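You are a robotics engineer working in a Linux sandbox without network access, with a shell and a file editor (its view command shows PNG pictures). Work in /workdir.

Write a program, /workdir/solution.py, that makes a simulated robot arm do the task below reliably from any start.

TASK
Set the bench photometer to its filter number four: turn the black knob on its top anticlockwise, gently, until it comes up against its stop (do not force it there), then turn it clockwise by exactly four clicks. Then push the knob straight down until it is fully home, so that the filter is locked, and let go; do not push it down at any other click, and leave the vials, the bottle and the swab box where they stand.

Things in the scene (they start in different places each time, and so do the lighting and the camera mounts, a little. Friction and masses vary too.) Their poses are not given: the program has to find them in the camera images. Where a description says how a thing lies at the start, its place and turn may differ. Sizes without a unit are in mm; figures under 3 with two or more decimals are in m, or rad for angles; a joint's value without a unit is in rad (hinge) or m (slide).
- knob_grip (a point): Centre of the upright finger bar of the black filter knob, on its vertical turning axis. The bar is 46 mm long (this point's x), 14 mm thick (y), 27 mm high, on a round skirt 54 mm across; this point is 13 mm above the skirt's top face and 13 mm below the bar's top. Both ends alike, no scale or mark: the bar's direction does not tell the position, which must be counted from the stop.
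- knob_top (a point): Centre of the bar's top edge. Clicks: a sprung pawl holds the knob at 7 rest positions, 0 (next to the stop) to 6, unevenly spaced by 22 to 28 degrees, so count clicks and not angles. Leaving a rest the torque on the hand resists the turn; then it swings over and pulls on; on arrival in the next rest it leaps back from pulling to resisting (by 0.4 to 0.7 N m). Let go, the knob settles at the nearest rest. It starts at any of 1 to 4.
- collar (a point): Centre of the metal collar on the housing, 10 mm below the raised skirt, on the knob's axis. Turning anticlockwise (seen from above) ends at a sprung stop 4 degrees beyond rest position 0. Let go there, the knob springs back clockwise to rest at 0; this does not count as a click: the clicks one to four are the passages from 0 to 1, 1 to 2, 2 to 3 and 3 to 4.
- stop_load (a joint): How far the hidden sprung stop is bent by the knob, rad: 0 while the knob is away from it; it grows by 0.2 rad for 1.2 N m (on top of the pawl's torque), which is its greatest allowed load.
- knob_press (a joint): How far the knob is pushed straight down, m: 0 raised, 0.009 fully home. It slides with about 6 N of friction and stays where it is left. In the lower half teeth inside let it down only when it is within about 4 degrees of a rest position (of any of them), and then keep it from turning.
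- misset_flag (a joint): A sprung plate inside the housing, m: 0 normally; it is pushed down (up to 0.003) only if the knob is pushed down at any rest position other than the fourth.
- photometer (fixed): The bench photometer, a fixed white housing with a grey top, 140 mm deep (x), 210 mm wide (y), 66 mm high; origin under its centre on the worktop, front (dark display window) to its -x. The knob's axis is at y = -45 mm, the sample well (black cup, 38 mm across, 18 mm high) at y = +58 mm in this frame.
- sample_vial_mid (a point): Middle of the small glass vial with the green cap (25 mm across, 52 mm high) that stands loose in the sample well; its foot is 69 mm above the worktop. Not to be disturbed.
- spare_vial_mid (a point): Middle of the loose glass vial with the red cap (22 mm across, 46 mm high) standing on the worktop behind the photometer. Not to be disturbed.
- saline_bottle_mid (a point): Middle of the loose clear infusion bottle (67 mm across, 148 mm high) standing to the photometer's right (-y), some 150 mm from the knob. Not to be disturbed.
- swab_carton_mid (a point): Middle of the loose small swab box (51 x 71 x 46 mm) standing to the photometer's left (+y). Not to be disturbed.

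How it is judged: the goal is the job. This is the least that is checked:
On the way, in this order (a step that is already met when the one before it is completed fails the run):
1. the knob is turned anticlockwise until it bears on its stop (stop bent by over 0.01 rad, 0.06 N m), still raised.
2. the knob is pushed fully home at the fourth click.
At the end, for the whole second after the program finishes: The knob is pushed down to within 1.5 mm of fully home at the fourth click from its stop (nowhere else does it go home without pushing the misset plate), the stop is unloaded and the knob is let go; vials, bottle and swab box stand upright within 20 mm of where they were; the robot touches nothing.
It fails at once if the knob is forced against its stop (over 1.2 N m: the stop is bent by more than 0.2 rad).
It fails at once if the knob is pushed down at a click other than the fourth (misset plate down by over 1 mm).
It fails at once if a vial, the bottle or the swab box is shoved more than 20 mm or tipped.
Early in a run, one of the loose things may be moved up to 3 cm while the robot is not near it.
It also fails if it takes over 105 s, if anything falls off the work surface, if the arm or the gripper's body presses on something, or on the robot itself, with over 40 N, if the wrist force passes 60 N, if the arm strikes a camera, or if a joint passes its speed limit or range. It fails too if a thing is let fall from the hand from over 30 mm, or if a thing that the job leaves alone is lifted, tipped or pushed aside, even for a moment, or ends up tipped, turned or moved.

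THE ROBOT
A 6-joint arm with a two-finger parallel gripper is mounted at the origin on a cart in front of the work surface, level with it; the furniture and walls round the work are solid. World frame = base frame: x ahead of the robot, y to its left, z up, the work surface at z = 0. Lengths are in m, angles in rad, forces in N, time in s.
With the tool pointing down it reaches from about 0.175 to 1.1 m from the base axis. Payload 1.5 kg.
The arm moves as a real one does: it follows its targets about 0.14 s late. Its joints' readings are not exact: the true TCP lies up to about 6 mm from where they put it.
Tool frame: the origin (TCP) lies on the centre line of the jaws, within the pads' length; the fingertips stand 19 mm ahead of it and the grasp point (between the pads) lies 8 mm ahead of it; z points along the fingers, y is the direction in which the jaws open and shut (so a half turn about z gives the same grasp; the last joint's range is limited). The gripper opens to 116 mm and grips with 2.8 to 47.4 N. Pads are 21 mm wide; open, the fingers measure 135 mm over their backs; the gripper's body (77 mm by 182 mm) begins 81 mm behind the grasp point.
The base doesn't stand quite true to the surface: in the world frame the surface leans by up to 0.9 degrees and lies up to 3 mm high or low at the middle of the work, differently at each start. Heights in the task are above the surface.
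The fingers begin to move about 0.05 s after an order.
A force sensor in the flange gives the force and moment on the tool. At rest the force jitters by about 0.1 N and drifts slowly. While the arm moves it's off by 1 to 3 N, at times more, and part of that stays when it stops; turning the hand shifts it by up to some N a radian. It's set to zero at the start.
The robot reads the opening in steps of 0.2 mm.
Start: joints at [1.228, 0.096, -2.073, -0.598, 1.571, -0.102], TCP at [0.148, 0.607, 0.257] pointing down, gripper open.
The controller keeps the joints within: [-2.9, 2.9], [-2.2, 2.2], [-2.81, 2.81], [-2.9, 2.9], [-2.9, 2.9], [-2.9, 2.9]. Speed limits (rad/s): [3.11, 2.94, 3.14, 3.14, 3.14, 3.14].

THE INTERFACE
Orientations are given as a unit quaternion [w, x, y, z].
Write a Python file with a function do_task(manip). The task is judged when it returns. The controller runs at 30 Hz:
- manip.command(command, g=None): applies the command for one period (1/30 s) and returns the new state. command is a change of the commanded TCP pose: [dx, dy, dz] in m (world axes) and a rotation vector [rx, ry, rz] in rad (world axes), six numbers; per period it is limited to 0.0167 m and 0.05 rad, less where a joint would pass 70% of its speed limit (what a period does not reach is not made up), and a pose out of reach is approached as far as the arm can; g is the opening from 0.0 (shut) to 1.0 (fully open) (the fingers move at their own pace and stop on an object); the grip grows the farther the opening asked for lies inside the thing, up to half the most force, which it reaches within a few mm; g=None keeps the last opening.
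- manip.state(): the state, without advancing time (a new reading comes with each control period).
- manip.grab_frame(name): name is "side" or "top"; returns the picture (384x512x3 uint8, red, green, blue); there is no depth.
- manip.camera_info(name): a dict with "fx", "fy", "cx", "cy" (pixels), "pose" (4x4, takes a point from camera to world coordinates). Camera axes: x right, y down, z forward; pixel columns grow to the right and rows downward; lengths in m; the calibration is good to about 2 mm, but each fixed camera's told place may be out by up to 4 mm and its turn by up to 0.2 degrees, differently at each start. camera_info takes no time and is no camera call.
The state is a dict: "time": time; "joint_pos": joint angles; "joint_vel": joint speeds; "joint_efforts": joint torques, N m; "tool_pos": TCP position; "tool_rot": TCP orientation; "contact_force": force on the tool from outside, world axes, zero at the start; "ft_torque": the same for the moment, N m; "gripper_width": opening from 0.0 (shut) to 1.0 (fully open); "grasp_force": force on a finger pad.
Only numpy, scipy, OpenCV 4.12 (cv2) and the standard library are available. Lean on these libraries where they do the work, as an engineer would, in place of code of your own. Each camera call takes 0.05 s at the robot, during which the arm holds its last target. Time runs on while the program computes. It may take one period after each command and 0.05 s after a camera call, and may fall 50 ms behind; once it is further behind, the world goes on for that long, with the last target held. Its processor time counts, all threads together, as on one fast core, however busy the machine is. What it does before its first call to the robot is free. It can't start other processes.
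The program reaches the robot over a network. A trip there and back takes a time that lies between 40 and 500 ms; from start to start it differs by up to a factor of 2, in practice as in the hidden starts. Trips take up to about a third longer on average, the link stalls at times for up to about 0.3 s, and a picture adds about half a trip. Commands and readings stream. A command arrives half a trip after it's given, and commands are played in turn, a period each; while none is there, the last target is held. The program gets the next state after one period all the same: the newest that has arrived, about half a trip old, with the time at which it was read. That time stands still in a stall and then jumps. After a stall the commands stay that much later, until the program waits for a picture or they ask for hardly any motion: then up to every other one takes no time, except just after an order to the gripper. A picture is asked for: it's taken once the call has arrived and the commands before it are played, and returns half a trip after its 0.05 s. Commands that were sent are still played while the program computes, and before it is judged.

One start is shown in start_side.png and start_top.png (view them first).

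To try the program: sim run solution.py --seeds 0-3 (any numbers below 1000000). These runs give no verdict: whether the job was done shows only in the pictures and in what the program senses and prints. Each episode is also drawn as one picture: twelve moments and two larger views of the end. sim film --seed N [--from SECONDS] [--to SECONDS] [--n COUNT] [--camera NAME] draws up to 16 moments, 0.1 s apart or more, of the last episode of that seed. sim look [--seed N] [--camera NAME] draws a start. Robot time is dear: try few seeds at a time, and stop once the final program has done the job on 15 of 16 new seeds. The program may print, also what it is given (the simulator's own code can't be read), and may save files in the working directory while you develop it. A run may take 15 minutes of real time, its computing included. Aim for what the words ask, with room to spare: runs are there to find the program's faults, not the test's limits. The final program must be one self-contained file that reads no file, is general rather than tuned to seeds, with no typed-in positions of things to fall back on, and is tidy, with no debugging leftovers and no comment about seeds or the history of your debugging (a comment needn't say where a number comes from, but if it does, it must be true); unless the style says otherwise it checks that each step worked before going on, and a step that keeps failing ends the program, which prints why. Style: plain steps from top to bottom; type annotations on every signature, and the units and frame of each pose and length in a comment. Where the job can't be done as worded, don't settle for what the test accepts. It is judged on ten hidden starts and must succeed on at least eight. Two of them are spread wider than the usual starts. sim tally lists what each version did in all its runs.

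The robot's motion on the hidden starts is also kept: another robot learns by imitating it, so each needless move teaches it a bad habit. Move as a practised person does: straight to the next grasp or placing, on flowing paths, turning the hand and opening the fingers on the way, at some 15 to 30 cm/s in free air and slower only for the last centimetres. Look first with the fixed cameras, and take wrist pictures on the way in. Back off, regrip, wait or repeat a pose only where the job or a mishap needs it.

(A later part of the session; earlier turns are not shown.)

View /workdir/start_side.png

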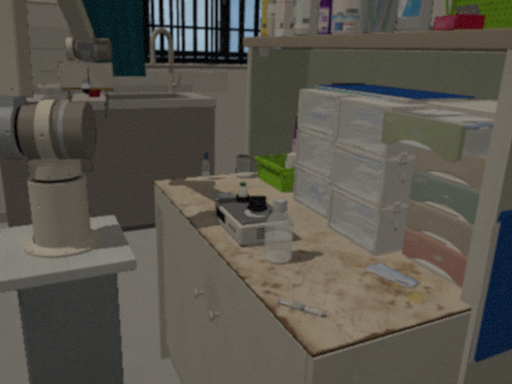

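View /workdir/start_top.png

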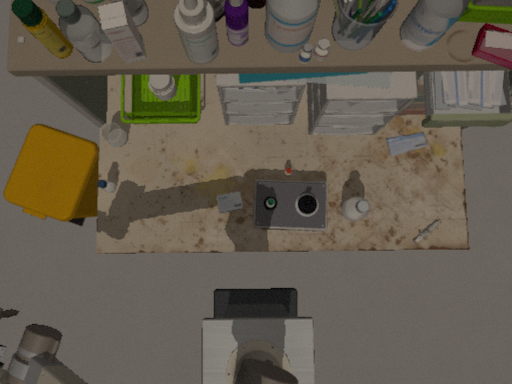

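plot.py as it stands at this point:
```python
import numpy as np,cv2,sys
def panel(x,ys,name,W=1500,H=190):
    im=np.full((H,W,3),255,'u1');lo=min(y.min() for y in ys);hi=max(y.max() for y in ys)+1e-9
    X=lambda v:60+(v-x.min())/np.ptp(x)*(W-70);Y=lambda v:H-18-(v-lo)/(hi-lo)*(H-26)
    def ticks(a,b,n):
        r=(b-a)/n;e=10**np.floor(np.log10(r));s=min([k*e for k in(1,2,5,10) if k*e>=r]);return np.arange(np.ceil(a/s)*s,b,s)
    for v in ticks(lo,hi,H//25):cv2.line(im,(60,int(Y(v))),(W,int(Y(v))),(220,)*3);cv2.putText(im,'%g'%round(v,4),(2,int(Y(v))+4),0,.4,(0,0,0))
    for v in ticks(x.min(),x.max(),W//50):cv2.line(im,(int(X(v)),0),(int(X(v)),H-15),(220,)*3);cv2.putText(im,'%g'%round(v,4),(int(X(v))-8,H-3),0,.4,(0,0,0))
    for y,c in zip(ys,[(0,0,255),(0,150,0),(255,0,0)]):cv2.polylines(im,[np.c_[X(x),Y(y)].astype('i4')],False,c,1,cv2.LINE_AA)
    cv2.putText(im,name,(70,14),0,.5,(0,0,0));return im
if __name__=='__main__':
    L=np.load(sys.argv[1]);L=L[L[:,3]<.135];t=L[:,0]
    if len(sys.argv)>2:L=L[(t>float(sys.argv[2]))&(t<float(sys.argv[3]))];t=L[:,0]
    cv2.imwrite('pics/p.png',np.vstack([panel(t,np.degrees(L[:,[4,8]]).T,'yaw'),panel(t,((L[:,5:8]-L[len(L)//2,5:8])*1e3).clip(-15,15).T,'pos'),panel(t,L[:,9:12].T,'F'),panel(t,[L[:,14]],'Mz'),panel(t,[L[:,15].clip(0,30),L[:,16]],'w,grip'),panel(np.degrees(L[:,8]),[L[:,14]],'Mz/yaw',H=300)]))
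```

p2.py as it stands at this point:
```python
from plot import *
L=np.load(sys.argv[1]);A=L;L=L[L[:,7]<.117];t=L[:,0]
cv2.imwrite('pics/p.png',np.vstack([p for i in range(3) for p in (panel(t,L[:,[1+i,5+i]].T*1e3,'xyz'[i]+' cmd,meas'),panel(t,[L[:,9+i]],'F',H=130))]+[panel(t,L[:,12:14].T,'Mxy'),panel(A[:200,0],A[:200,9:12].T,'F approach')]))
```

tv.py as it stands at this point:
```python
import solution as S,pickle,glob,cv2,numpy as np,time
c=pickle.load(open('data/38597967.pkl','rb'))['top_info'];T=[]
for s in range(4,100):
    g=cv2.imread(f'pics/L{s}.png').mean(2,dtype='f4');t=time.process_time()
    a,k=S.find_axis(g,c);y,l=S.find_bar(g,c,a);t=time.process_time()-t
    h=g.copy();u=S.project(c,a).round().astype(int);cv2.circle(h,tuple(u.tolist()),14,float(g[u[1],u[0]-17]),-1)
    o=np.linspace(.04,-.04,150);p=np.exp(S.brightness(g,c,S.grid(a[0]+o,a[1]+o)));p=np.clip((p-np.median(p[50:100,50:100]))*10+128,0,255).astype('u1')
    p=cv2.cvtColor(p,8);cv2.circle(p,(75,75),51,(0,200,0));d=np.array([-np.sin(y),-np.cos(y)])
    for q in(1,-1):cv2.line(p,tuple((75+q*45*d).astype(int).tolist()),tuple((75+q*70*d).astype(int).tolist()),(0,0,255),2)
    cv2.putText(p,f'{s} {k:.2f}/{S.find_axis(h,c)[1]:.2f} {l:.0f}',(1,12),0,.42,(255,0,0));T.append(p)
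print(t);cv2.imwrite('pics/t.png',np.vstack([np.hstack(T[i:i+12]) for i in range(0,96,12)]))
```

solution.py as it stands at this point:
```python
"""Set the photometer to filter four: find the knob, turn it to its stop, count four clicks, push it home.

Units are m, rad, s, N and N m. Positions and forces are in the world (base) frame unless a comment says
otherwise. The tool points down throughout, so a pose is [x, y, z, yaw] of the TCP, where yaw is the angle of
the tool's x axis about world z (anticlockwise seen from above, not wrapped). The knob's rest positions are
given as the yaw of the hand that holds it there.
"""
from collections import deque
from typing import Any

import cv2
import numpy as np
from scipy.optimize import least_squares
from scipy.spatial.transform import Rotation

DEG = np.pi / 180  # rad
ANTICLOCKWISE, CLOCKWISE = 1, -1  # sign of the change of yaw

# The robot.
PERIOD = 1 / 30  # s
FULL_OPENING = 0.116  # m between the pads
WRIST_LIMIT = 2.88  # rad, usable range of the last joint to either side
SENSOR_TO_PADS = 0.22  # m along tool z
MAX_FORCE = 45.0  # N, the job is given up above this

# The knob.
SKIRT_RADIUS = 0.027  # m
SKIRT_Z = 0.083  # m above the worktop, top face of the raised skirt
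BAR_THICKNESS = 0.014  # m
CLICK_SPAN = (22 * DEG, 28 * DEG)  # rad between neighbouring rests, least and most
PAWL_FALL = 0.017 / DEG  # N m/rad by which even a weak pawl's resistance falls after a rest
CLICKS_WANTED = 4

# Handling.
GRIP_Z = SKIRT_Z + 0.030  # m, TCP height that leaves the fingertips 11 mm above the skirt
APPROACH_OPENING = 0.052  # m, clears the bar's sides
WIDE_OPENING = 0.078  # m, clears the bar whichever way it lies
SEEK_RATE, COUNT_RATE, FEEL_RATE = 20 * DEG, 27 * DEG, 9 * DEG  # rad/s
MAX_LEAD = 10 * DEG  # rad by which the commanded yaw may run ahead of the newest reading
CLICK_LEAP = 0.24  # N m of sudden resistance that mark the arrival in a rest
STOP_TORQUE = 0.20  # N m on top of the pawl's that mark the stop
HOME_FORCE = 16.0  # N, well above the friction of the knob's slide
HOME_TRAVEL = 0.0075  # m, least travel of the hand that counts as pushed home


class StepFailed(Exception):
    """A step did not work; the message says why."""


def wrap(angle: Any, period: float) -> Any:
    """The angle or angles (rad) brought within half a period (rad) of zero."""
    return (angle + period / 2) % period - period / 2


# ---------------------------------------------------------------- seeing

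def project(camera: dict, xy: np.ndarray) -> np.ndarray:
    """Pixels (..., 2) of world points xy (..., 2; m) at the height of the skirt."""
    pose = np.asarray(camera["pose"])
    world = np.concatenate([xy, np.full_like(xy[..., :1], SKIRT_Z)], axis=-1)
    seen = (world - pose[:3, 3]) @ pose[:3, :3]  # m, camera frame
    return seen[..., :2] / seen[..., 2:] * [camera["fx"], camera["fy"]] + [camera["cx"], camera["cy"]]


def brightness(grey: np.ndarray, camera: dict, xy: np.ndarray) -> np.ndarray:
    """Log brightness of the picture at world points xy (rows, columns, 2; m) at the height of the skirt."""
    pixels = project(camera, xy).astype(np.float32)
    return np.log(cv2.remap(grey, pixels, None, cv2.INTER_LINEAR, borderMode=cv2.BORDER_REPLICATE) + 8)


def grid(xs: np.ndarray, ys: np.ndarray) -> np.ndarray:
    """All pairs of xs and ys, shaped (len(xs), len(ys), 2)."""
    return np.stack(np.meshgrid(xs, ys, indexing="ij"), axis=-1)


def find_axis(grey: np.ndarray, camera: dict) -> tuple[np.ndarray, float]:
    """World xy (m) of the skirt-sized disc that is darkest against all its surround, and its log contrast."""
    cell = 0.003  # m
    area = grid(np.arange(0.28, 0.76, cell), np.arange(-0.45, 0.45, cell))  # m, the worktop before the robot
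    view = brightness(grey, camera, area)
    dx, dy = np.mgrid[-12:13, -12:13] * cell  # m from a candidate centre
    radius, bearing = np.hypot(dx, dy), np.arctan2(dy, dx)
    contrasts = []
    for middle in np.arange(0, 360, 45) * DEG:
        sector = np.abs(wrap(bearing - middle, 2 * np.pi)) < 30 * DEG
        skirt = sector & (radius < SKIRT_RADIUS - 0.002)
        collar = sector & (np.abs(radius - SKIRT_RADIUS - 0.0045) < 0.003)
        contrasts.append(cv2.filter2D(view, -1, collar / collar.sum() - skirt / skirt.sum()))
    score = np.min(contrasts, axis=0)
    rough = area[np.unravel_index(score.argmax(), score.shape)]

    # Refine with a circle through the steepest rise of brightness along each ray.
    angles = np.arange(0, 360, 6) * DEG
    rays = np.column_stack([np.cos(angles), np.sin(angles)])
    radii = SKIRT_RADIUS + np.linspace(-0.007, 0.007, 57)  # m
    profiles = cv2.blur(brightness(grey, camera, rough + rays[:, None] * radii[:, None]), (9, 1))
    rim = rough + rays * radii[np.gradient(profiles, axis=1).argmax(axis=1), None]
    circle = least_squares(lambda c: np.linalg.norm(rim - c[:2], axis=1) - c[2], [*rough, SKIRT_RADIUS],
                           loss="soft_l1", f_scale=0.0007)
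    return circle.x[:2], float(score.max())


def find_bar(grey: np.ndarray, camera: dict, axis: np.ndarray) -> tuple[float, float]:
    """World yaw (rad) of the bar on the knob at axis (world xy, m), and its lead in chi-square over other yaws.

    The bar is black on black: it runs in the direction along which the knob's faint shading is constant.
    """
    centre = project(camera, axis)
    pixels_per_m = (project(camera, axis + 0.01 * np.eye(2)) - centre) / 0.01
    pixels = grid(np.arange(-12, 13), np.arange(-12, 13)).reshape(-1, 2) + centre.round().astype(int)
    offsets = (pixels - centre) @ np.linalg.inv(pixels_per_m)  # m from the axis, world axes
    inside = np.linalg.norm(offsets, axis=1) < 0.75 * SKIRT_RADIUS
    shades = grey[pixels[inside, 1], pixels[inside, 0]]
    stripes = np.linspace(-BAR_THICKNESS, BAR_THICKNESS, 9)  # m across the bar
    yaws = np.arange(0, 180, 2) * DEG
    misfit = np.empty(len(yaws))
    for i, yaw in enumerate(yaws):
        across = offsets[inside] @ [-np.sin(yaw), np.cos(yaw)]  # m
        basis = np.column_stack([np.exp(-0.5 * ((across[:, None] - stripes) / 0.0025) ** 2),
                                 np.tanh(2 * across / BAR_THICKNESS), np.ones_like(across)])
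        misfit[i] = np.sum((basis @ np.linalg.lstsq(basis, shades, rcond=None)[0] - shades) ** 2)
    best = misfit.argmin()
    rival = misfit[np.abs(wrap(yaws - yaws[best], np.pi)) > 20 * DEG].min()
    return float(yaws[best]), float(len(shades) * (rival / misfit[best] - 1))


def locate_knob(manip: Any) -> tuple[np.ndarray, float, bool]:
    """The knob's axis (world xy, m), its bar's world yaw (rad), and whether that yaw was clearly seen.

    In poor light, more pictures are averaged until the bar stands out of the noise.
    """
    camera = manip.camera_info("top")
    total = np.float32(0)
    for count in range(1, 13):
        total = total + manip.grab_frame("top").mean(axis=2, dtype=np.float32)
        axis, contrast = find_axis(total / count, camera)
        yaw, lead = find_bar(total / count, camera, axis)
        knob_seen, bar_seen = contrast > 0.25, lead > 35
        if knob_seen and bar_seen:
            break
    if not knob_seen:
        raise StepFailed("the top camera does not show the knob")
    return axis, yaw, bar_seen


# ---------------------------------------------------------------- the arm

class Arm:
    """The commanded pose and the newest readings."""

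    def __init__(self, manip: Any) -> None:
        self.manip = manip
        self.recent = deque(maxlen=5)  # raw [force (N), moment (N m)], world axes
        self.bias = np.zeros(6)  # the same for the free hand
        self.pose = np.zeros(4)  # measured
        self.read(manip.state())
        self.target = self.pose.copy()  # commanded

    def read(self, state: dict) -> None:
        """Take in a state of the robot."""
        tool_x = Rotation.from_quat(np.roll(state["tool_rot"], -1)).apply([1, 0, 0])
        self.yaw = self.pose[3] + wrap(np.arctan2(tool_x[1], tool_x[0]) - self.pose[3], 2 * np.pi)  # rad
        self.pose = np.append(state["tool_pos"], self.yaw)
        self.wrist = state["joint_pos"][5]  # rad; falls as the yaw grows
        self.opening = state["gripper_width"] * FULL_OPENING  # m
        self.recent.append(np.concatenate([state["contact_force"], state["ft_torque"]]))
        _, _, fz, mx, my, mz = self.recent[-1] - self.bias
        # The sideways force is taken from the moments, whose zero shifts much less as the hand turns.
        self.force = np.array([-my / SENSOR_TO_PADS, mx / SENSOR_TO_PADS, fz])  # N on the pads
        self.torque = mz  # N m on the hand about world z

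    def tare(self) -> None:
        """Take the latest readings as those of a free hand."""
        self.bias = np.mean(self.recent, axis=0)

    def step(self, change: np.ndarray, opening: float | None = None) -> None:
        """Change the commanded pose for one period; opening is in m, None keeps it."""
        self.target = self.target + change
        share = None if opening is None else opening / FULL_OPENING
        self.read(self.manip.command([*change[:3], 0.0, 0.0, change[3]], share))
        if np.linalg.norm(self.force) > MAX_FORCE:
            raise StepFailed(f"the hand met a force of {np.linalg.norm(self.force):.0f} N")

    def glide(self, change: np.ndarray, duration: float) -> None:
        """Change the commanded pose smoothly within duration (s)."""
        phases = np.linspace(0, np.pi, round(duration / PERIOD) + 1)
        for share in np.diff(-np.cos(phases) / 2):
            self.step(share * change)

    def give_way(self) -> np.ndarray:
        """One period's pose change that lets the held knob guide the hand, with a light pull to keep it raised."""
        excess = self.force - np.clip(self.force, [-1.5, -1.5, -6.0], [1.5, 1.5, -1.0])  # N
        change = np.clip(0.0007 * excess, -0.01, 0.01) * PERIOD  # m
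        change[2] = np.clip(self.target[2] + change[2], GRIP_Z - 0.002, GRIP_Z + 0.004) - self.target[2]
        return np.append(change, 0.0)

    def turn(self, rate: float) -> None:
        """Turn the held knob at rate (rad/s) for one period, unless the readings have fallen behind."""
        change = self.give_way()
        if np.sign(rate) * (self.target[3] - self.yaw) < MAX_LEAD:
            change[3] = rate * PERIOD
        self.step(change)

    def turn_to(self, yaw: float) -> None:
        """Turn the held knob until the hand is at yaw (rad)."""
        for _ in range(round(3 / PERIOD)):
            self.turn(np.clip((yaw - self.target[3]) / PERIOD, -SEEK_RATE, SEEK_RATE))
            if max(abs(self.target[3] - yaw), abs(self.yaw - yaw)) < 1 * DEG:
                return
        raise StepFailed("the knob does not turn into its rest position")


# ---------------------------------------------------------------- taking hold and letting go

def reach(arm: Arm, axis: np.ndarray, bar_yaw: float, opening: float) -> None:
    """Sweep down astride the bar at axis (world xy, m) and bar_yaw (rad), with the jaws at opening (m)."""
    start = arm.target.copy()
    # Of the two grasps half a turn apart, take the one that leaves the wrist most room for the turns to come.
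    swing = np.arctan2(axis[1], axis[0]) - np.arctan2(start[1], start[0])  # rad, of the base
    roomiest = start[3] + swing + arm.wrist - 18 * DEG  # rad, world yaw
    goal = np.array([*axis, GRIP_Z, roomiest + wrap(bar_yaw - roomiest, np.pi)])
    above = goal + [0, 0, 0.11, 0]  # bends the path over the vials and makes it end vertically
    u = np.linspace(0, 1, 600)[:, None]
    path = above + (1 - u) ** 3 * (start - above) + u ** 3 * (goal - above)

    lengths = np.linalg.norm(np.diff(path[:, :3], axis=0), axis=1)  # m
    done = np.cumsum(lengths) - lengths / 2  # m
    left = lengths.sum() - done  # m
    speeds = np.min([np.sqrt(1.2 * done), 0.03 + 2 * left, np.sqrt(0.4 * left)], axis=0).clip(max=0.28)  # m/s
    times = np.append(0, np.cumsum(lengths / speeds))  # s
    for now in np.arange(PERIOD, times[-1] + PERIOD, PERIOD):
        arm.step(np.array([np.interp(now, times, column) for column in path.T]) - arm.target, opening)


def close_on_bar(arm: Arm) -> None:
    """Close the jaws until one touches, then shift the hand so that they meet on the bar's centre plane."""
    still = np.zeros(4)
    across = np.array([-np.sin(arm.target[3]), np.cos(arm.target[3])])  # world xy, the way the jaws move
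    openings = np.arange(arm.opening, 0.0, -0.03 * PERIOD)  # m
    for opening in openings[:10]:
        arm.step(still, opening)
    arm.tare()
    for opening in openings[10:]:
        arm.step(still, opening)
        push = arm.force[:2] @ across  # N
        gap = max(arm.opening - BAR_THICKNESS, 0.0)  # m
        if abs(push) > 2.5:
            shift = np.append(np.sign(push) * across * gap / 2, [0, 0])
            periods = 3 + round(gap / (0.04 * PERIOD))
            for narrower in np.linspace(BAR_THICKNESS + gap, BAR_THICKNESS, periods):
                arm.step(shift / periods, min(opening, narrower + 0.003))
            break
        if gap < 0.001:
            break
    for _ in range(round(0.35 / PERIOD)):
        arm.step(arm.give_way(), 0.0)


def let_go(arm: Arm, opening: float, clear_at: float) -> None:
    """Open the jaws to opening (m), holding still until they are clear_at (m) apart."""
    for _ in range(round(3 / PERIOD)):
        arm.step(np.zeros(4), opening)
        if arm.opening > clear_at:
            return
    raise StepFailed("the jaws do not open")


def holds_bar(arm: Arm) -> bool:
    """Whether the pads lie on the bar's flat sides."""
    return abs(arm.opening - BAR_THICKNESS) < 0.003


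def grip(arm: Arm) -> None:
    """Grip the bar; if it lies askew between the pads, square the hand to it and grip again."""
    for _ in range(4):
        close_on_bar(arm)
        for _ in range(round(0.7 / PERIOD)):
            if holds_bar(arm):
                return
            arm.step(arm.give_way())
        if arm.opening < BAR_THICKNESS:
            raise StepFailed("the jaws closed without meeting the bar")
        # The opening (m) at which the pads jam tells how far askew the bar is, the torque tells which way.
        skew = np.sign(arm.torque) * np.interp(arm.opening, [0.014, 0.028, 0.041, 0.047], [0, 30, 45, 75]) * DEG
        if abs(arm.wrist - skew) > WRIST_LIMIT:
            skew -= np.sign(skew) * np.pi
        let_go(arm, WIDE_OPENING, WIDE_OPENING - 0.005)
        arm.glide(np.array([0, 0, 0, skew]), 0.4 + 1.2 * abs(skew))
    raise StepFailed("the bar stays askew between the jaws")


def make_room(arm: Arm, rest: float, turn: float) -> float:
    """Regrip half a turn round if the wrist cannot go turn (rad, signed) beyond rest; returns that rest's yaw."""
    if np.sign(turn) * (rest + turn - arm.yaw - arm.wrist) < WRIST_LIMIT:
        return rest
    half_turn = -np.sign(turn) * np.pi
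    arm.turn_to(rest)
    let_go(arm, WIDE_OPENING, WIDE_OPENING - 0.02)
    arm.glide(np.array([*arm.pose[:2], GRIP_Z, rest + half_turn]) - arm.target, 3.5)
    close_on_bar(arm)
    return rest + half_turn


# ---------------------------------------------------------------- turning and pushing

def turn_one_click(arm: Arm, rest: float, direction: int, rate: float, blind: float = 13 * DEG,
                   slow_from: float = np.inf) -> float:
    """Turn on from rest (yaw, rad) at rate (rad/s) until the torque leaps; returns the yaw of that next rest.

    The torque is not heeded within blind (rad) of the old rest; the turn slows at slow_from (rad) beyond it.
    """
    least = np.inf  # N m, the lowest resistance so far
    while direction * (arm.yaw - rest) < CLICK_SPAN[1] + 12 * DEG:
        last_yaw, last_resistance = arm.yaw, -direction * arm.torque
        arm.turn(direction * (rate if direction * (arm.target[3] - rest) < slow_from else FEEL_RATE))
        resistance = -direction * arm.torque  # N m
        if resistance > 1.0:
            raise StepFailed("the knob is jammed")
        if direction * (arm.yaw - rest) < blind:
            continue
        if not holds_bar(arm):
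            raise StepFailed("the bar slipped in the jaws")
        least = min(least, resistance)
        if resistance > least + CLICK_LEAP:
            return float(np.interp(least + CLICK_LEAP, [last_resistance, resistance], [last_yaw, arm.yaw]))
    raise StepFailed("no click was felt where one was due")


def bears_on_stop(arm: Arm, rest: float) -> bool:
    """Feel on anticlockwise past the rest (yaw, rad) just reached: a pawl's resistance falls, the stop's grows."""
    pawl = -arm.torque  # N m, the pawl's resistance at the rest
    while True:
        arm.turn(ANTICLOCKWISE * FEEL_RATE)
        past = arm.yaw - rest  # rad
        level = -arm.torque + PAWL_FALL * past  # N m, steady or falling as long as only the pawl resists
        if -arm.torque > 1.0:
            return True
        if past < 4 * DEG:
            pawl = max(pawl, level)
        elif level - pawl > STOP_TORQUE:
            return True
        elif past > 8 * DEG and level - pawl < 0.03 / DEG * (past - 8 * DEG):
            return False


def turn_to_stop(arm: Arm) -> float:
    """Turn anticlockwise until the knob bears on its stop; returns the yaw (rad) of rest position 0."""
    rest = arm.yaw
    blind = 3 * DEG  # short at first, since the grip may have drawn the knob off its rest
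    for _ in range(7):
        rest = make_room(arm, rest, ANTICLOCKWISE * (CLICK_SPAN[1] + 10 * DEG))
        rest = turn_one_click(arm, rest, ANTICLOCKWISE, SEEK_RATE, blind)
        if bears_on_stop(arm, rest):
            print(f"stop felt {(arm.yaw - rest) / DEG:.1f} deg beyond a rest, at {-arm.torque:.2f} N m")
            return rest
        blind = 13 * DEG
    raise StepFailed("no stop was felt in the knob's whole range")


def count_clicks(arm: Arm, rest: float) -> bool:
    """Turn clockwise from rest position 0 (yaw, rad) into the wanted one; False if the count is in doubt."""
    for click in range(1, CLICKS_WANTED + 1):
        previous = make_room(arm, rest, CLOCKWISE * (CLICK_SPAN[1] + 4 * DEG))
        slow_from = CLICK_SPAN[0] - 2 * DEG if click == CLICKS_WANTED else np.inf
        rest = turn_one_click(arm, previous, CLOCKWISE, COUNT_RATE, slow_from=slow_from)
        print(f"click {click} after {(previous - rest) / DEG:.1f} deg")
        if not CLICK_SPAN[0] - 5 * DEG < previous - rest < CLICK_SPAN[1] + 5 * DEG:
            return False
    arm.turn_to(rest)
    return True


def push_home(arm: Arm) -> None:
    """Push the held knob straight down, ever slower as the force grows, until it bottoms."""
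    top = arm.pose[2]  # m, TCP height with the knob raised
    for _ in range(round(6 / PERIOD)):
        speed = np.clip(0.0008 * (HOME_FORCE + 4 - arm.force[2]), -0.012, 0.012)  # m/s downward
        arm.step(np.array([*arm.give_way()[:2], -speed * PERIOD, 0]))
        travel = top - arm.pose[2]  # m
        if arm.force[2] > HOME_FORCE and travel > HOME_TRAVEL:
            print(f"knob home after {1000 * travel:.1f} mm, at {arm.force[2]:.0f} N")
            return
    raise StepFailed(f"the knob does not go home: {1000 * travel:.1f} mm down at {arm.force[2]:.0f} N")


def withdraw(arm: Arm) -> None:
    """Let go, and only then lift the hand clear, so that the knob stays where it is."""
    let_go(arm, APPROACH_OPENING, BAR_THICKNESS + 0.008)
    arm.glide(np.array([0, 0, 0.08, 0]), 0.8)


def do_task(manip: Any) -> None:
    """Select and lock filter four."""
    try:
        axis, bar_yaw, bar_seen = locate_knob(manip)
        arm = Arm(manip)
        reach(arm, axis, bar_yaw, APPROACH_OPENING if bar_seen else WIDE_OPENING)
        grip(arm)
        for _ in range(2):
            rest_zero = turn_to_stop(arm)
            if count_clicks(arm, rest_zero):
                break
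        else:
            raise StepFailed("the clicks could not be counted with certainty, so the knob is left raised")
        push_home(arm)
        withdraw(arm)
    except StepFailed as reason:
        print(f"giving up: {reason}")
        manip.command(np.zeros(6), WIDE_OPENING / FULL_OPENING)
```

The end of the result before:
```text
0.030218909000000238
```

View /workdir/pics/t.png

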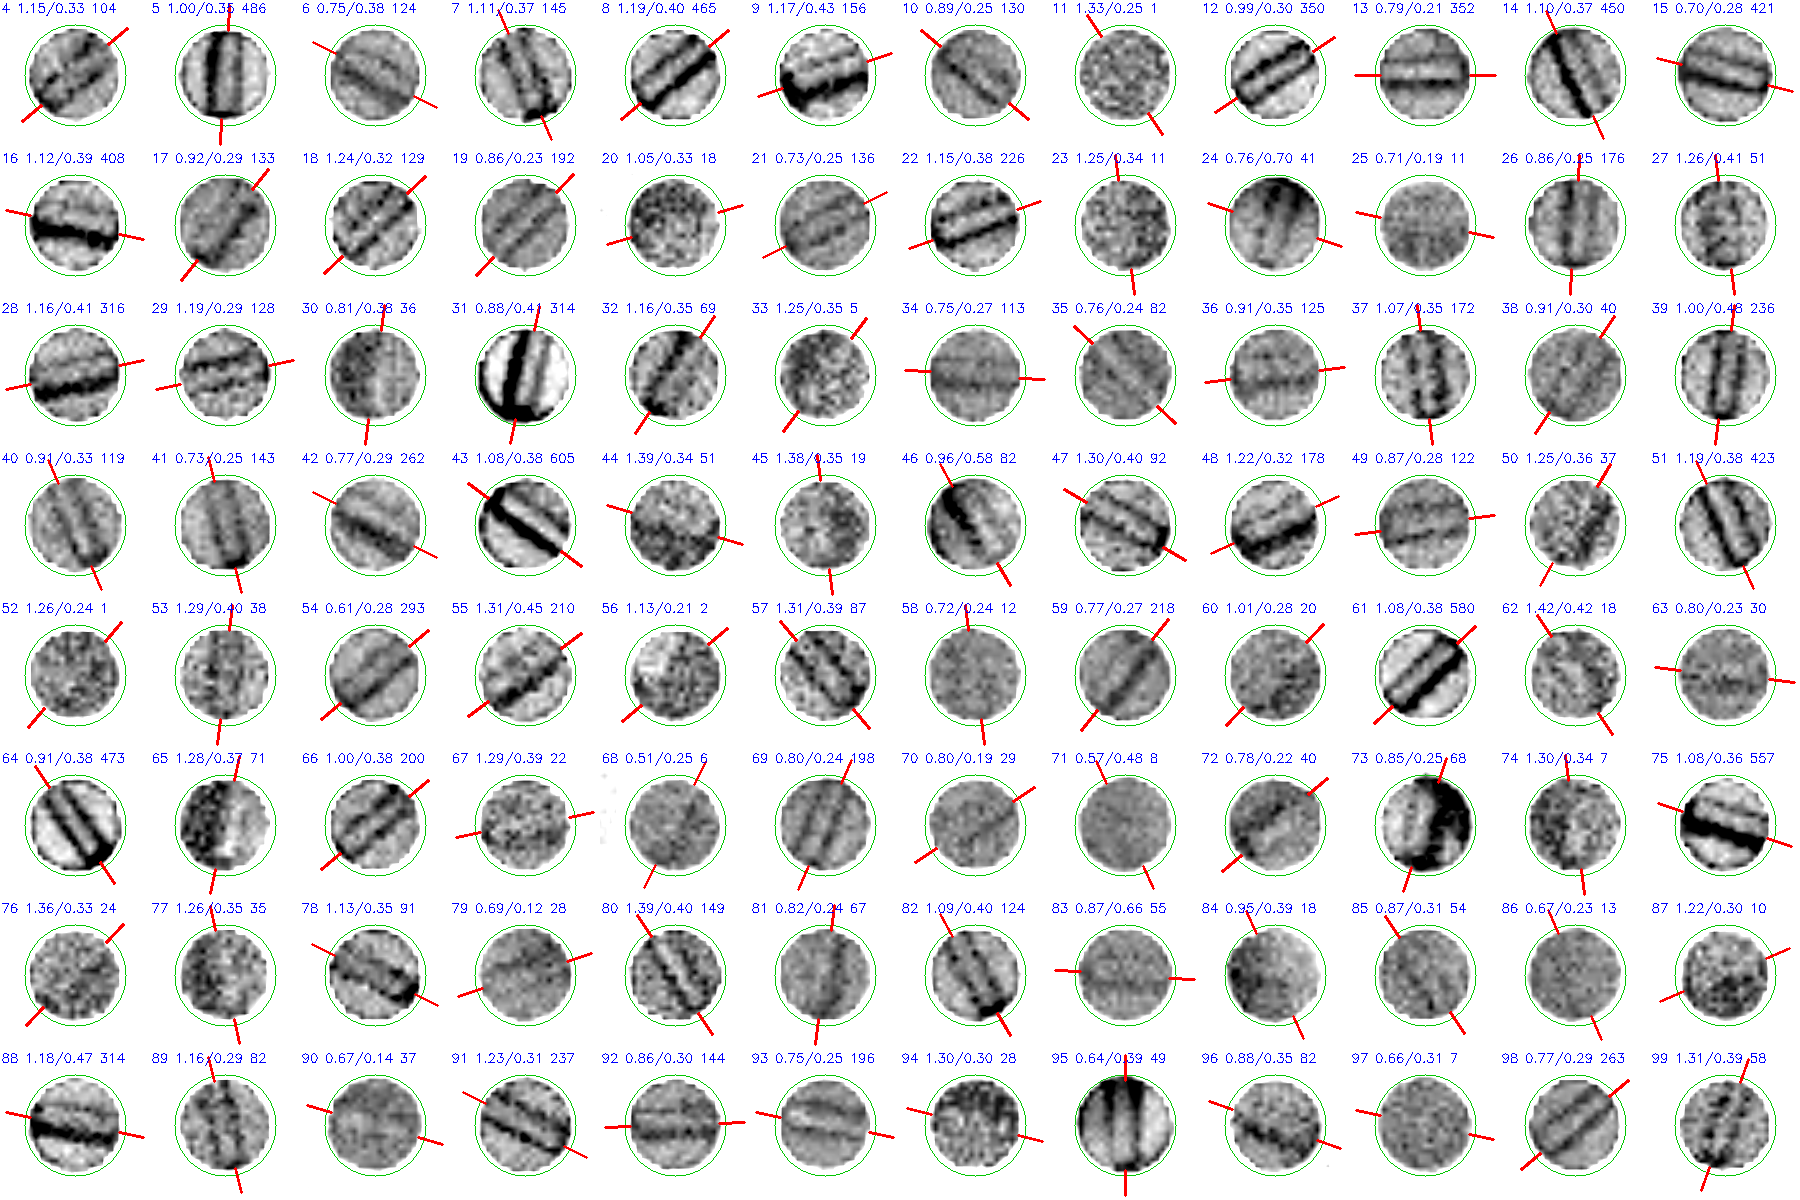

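```bash
cd /workdir; python3 - <<'E'
s=open('solution.py').read()
s=s.replace("""    score = np.min(contrasts, axis=0)
    rough = area[np.unravel_index(score.argmax(), score.shape)]
""","""    contrast = np.min(contrasts, axis=0)
    # Unlike a round shadow or the sample well, the knob is also black all over.
    lightest = cv2.dilate(cv2.blur(view, (2, 2)), (radius < 0.7 * SKIRT_RADIUS).astype(np.uint8))
    best = np.unravel_index((contrast - 0.3 * lightest).argmax(), contrast.shape)
    rough = area[best]
""").replace("float(score.max())","float(contrast[best])")
s=s.replace("""np.tanh(2 * across / BAR_THICKNESS), np.ones_like(across)])""","""np.tanh(2 * across / BAR_THICKNESS), sheen])""")
s=s.replace("""    stripes = np""","""    x, y = offsets[inside].T / SKIRT_RADIUS
    sheen = np.column_stack([np.ones_like(x), x, y, x * x + y * y])  # smooth light that says nothing of the bar
    stripes = np""")
open('solution.py','w').write(s)
E
cat > tv2.py <<'E'
import pickle,cv2,numpy as np,types
S=types.ModuleType('S');exec(open('solution.py').read().replace("    rough = area[best]","    rough = area[best]; global SC; SC=(contrast,lightest,area)"),S.__dict__)
c=pickle.load(open('data/38597967.pkl','rb'))['top_info'];R=[];Y=[]
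for s in range(4,100):
    g=cv2.imread(f'pics/L{s}.png').mean(2,dtype='f4');a,k=S.find_axis(g,c);y,l=S.find_bar(g,c,a)
    C,Lg,A=S.SC;far=np.linalg.norm(A-a,axis=-1)>.03
    R.append([(C-w*Lg)[~far].max()-(C-w*Lg)[far].max() for w in(0,.15,.3,.5,.7,1)]);Y.append((round(l),s,round(np.degrees(y))))
print(np.sort(R,0)[:4].round(2),np.argmin(R,0)+4);print(sorted(Y)[:45])
E
python3 tv2.py
cat > mk.py <<'E'
import sys
s=open('solution.py').read()+'''
_do=do_task;_step=Arm.step;_L=[];_fb=find_bar;_B=[];_lk=locate_knob;_G=[]
def _s(a,c,o=None):
    _step(a,c,o);s=a.manip.state();_L.append([s['time'],*a.target,*a.pose,*a.force,*s['ft_torque'][:2],a.torque,a.opening*1e3,s['grasp_force'],a.wrist])
Arm.step=_s
def find_bar(g,c,a):
    y,l=_fb(g,c,a);_B.append((round(y/DEG),round(l)));_G.append(g);return y,l
def locate_knob(m):
    a,y,ok=_lk(m);print(a.round(4),_B)
    %s
    return a,y,ok
def do_task(m):
    import pickle
    _do(m);c=m.camera_info('top');n='%%d'%%(c['pose'][0][3]*1e8);np.save('/workdir/data/log_'+n,_L);pickle.dump((c,_G),open('/workdir/data/g_'+n+'.pk','wb'));print('log',n)
'''%(sys.argv[1] if len(sys.argv)>1 else '')
open('dbg.py','w').write(s)
E
python3 mk.py; sim run dbg.py --seeds 0-1; python3 plot.py data/log_40519952.npy
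```

View /workdir/pics/p.png

```text
[[0.07 0.11 0.16 0.22 0.27 0.22]
 [0.08 0.17 0.26 0.31 0.28 0.37]
 [0.21 0.3  0.35 0.41 0.48 0.52]
 [0.25 0.3  0.38 0.49 0.53 0.54]] [24 24 24 24 71 71]
[(0, 11, 76), (0, 58, 8), (2, 56, 150), (3, 23, 86), (3, 71, 84), (3, 87, 116), (3, 97, 78), (4, 86, 20), (5, 33, 144), (5, 52, 24), (6, 25, 88), (6, 74, 160), (10, 45, 16), (11, 68, 158), (12, 20, 106), (12, 76, 136), (14, 84, 82), (16, 60, 138), (16, 62, 34), (19, 70, 122), (24, 67, 100), (24, 94, 76), (29, 38, 146), (29, 53, 174), (29, 90, 74), (30, 63, 84), (32, 72, 132), (32, 77, 14), (33, 30, 172), (36, 50, 150), (39, 27, 8), (41, 44, 74), (46, 83, 86), (48, 99, 160), (53, 85, 34), (57, 65, 168), (61, 79, 110), (68, 73, 158), (69, 81, 172), (70, 89, 14), (73, 32, 146), (77, 82, 30), (79, 78, 64), (80, 96, 68), (85, 57, 40)]
seed 0: ran (19.72 s)
  peaks (forces smoothed over 0.04 s; joint_speed as a share of its limit): {'wrist_N': 34.79, 'joint_speed': 0.2}
  printed:
    [ 0.5456 -0.0467] [(2, 91)]
    stop felt 6.4 deg beyond a rest, at 0.44 N m
    click 1 after 23.4 deg
    click 2 after 22.7 deg
    click 3 after 22.5 deg
    click 4 after 21.6 deg
    knob home after 9.2 mm, at 18 N
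    log 38597967
seed 1: ran (18.16 s)
  peaks (forces smoothed over 0.04 s; joint_speed as a share of its limit): {'wrist_N': 48.3, 'joint_speed': 0.26}
  printed:
    [0.504  0.0683] [(88, 76)]
    stop felt 8.8 deg beyond a rest, at 0.44 N m
    click 1 after 21.5 deg
    click 2 after 22.6 deg
    click 3 after 22.7 deg
    click 4 after 22.7 deg
    knob home after 8.7 mm, at 19 N
    giving up: the hand met a force of 50 N
    log 40519952
seed 0 drawn, picture: /workdir/pics/film_15_0.png
seed 1 drawn, picture: /workdir/pics/film_15_1.png
2 run
```

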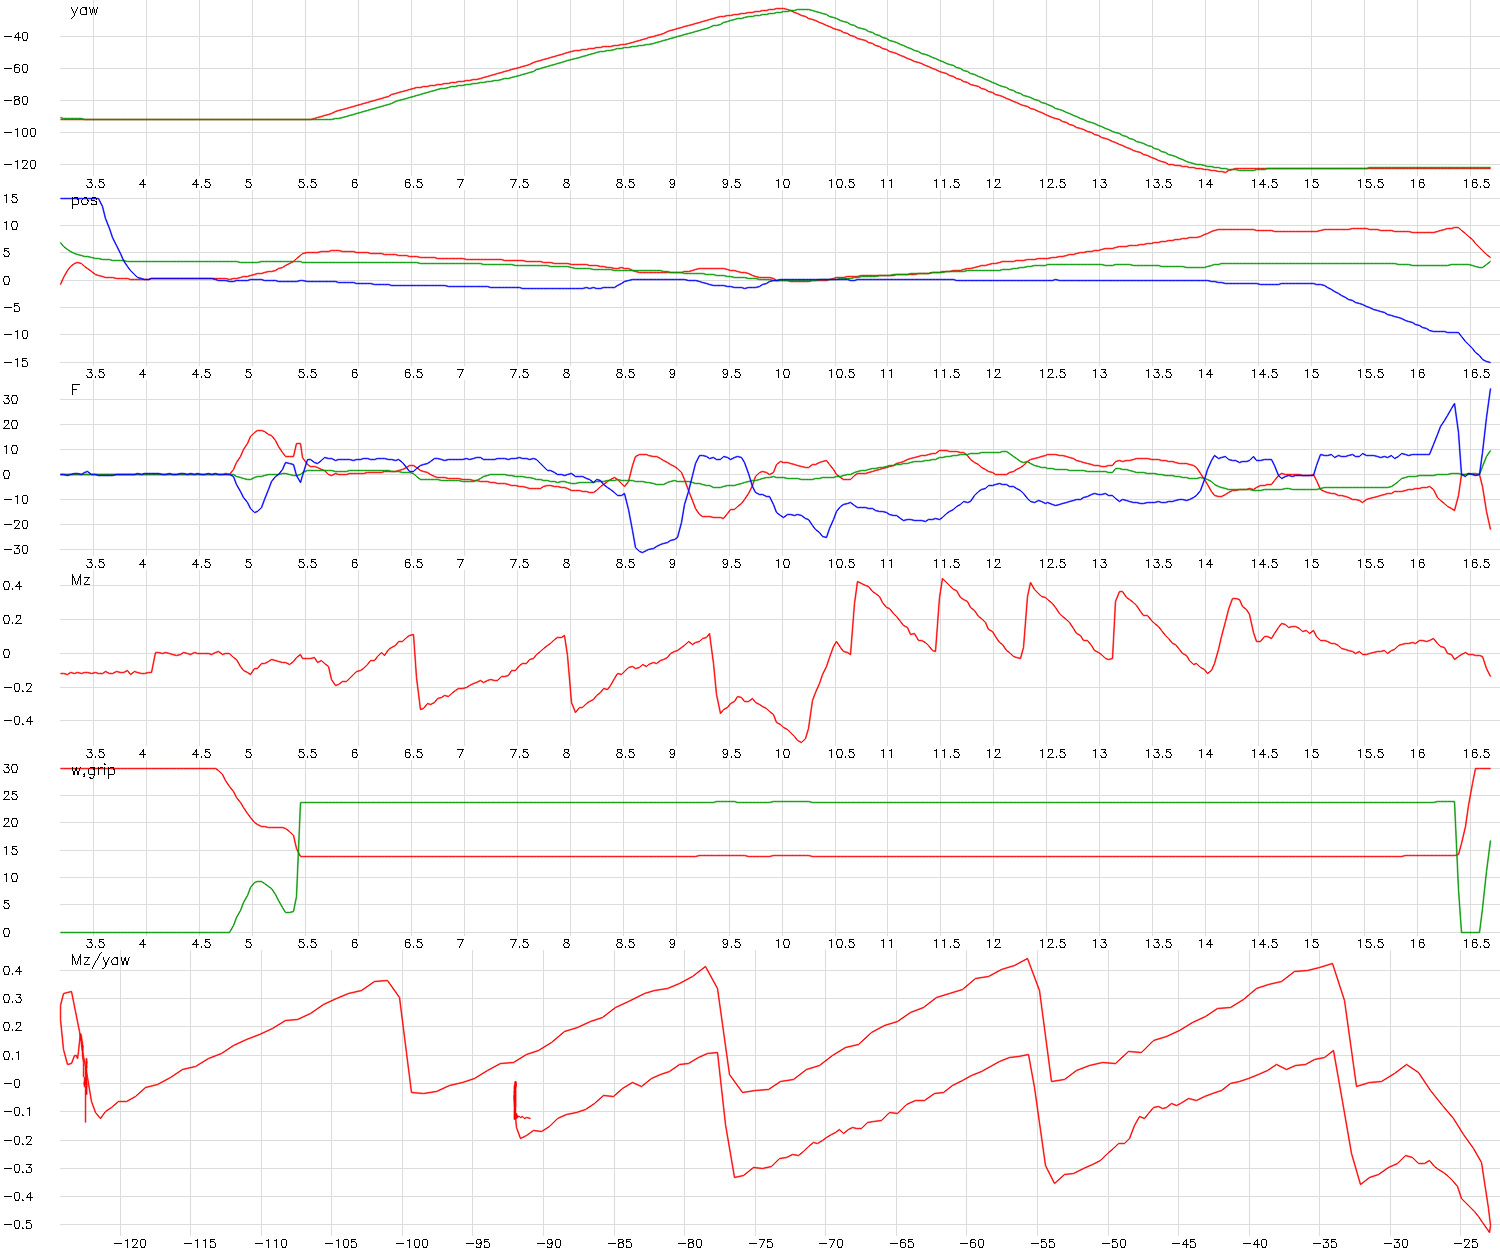

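```bash
cd /workdir; python3 p2.py data/log_38597967.npy; cp pics/p.png pics/p0.png; python3 p2.py data/log_40519952.npy
```

View /workdir/pics/p.png

View /workdir/pics/p0.png

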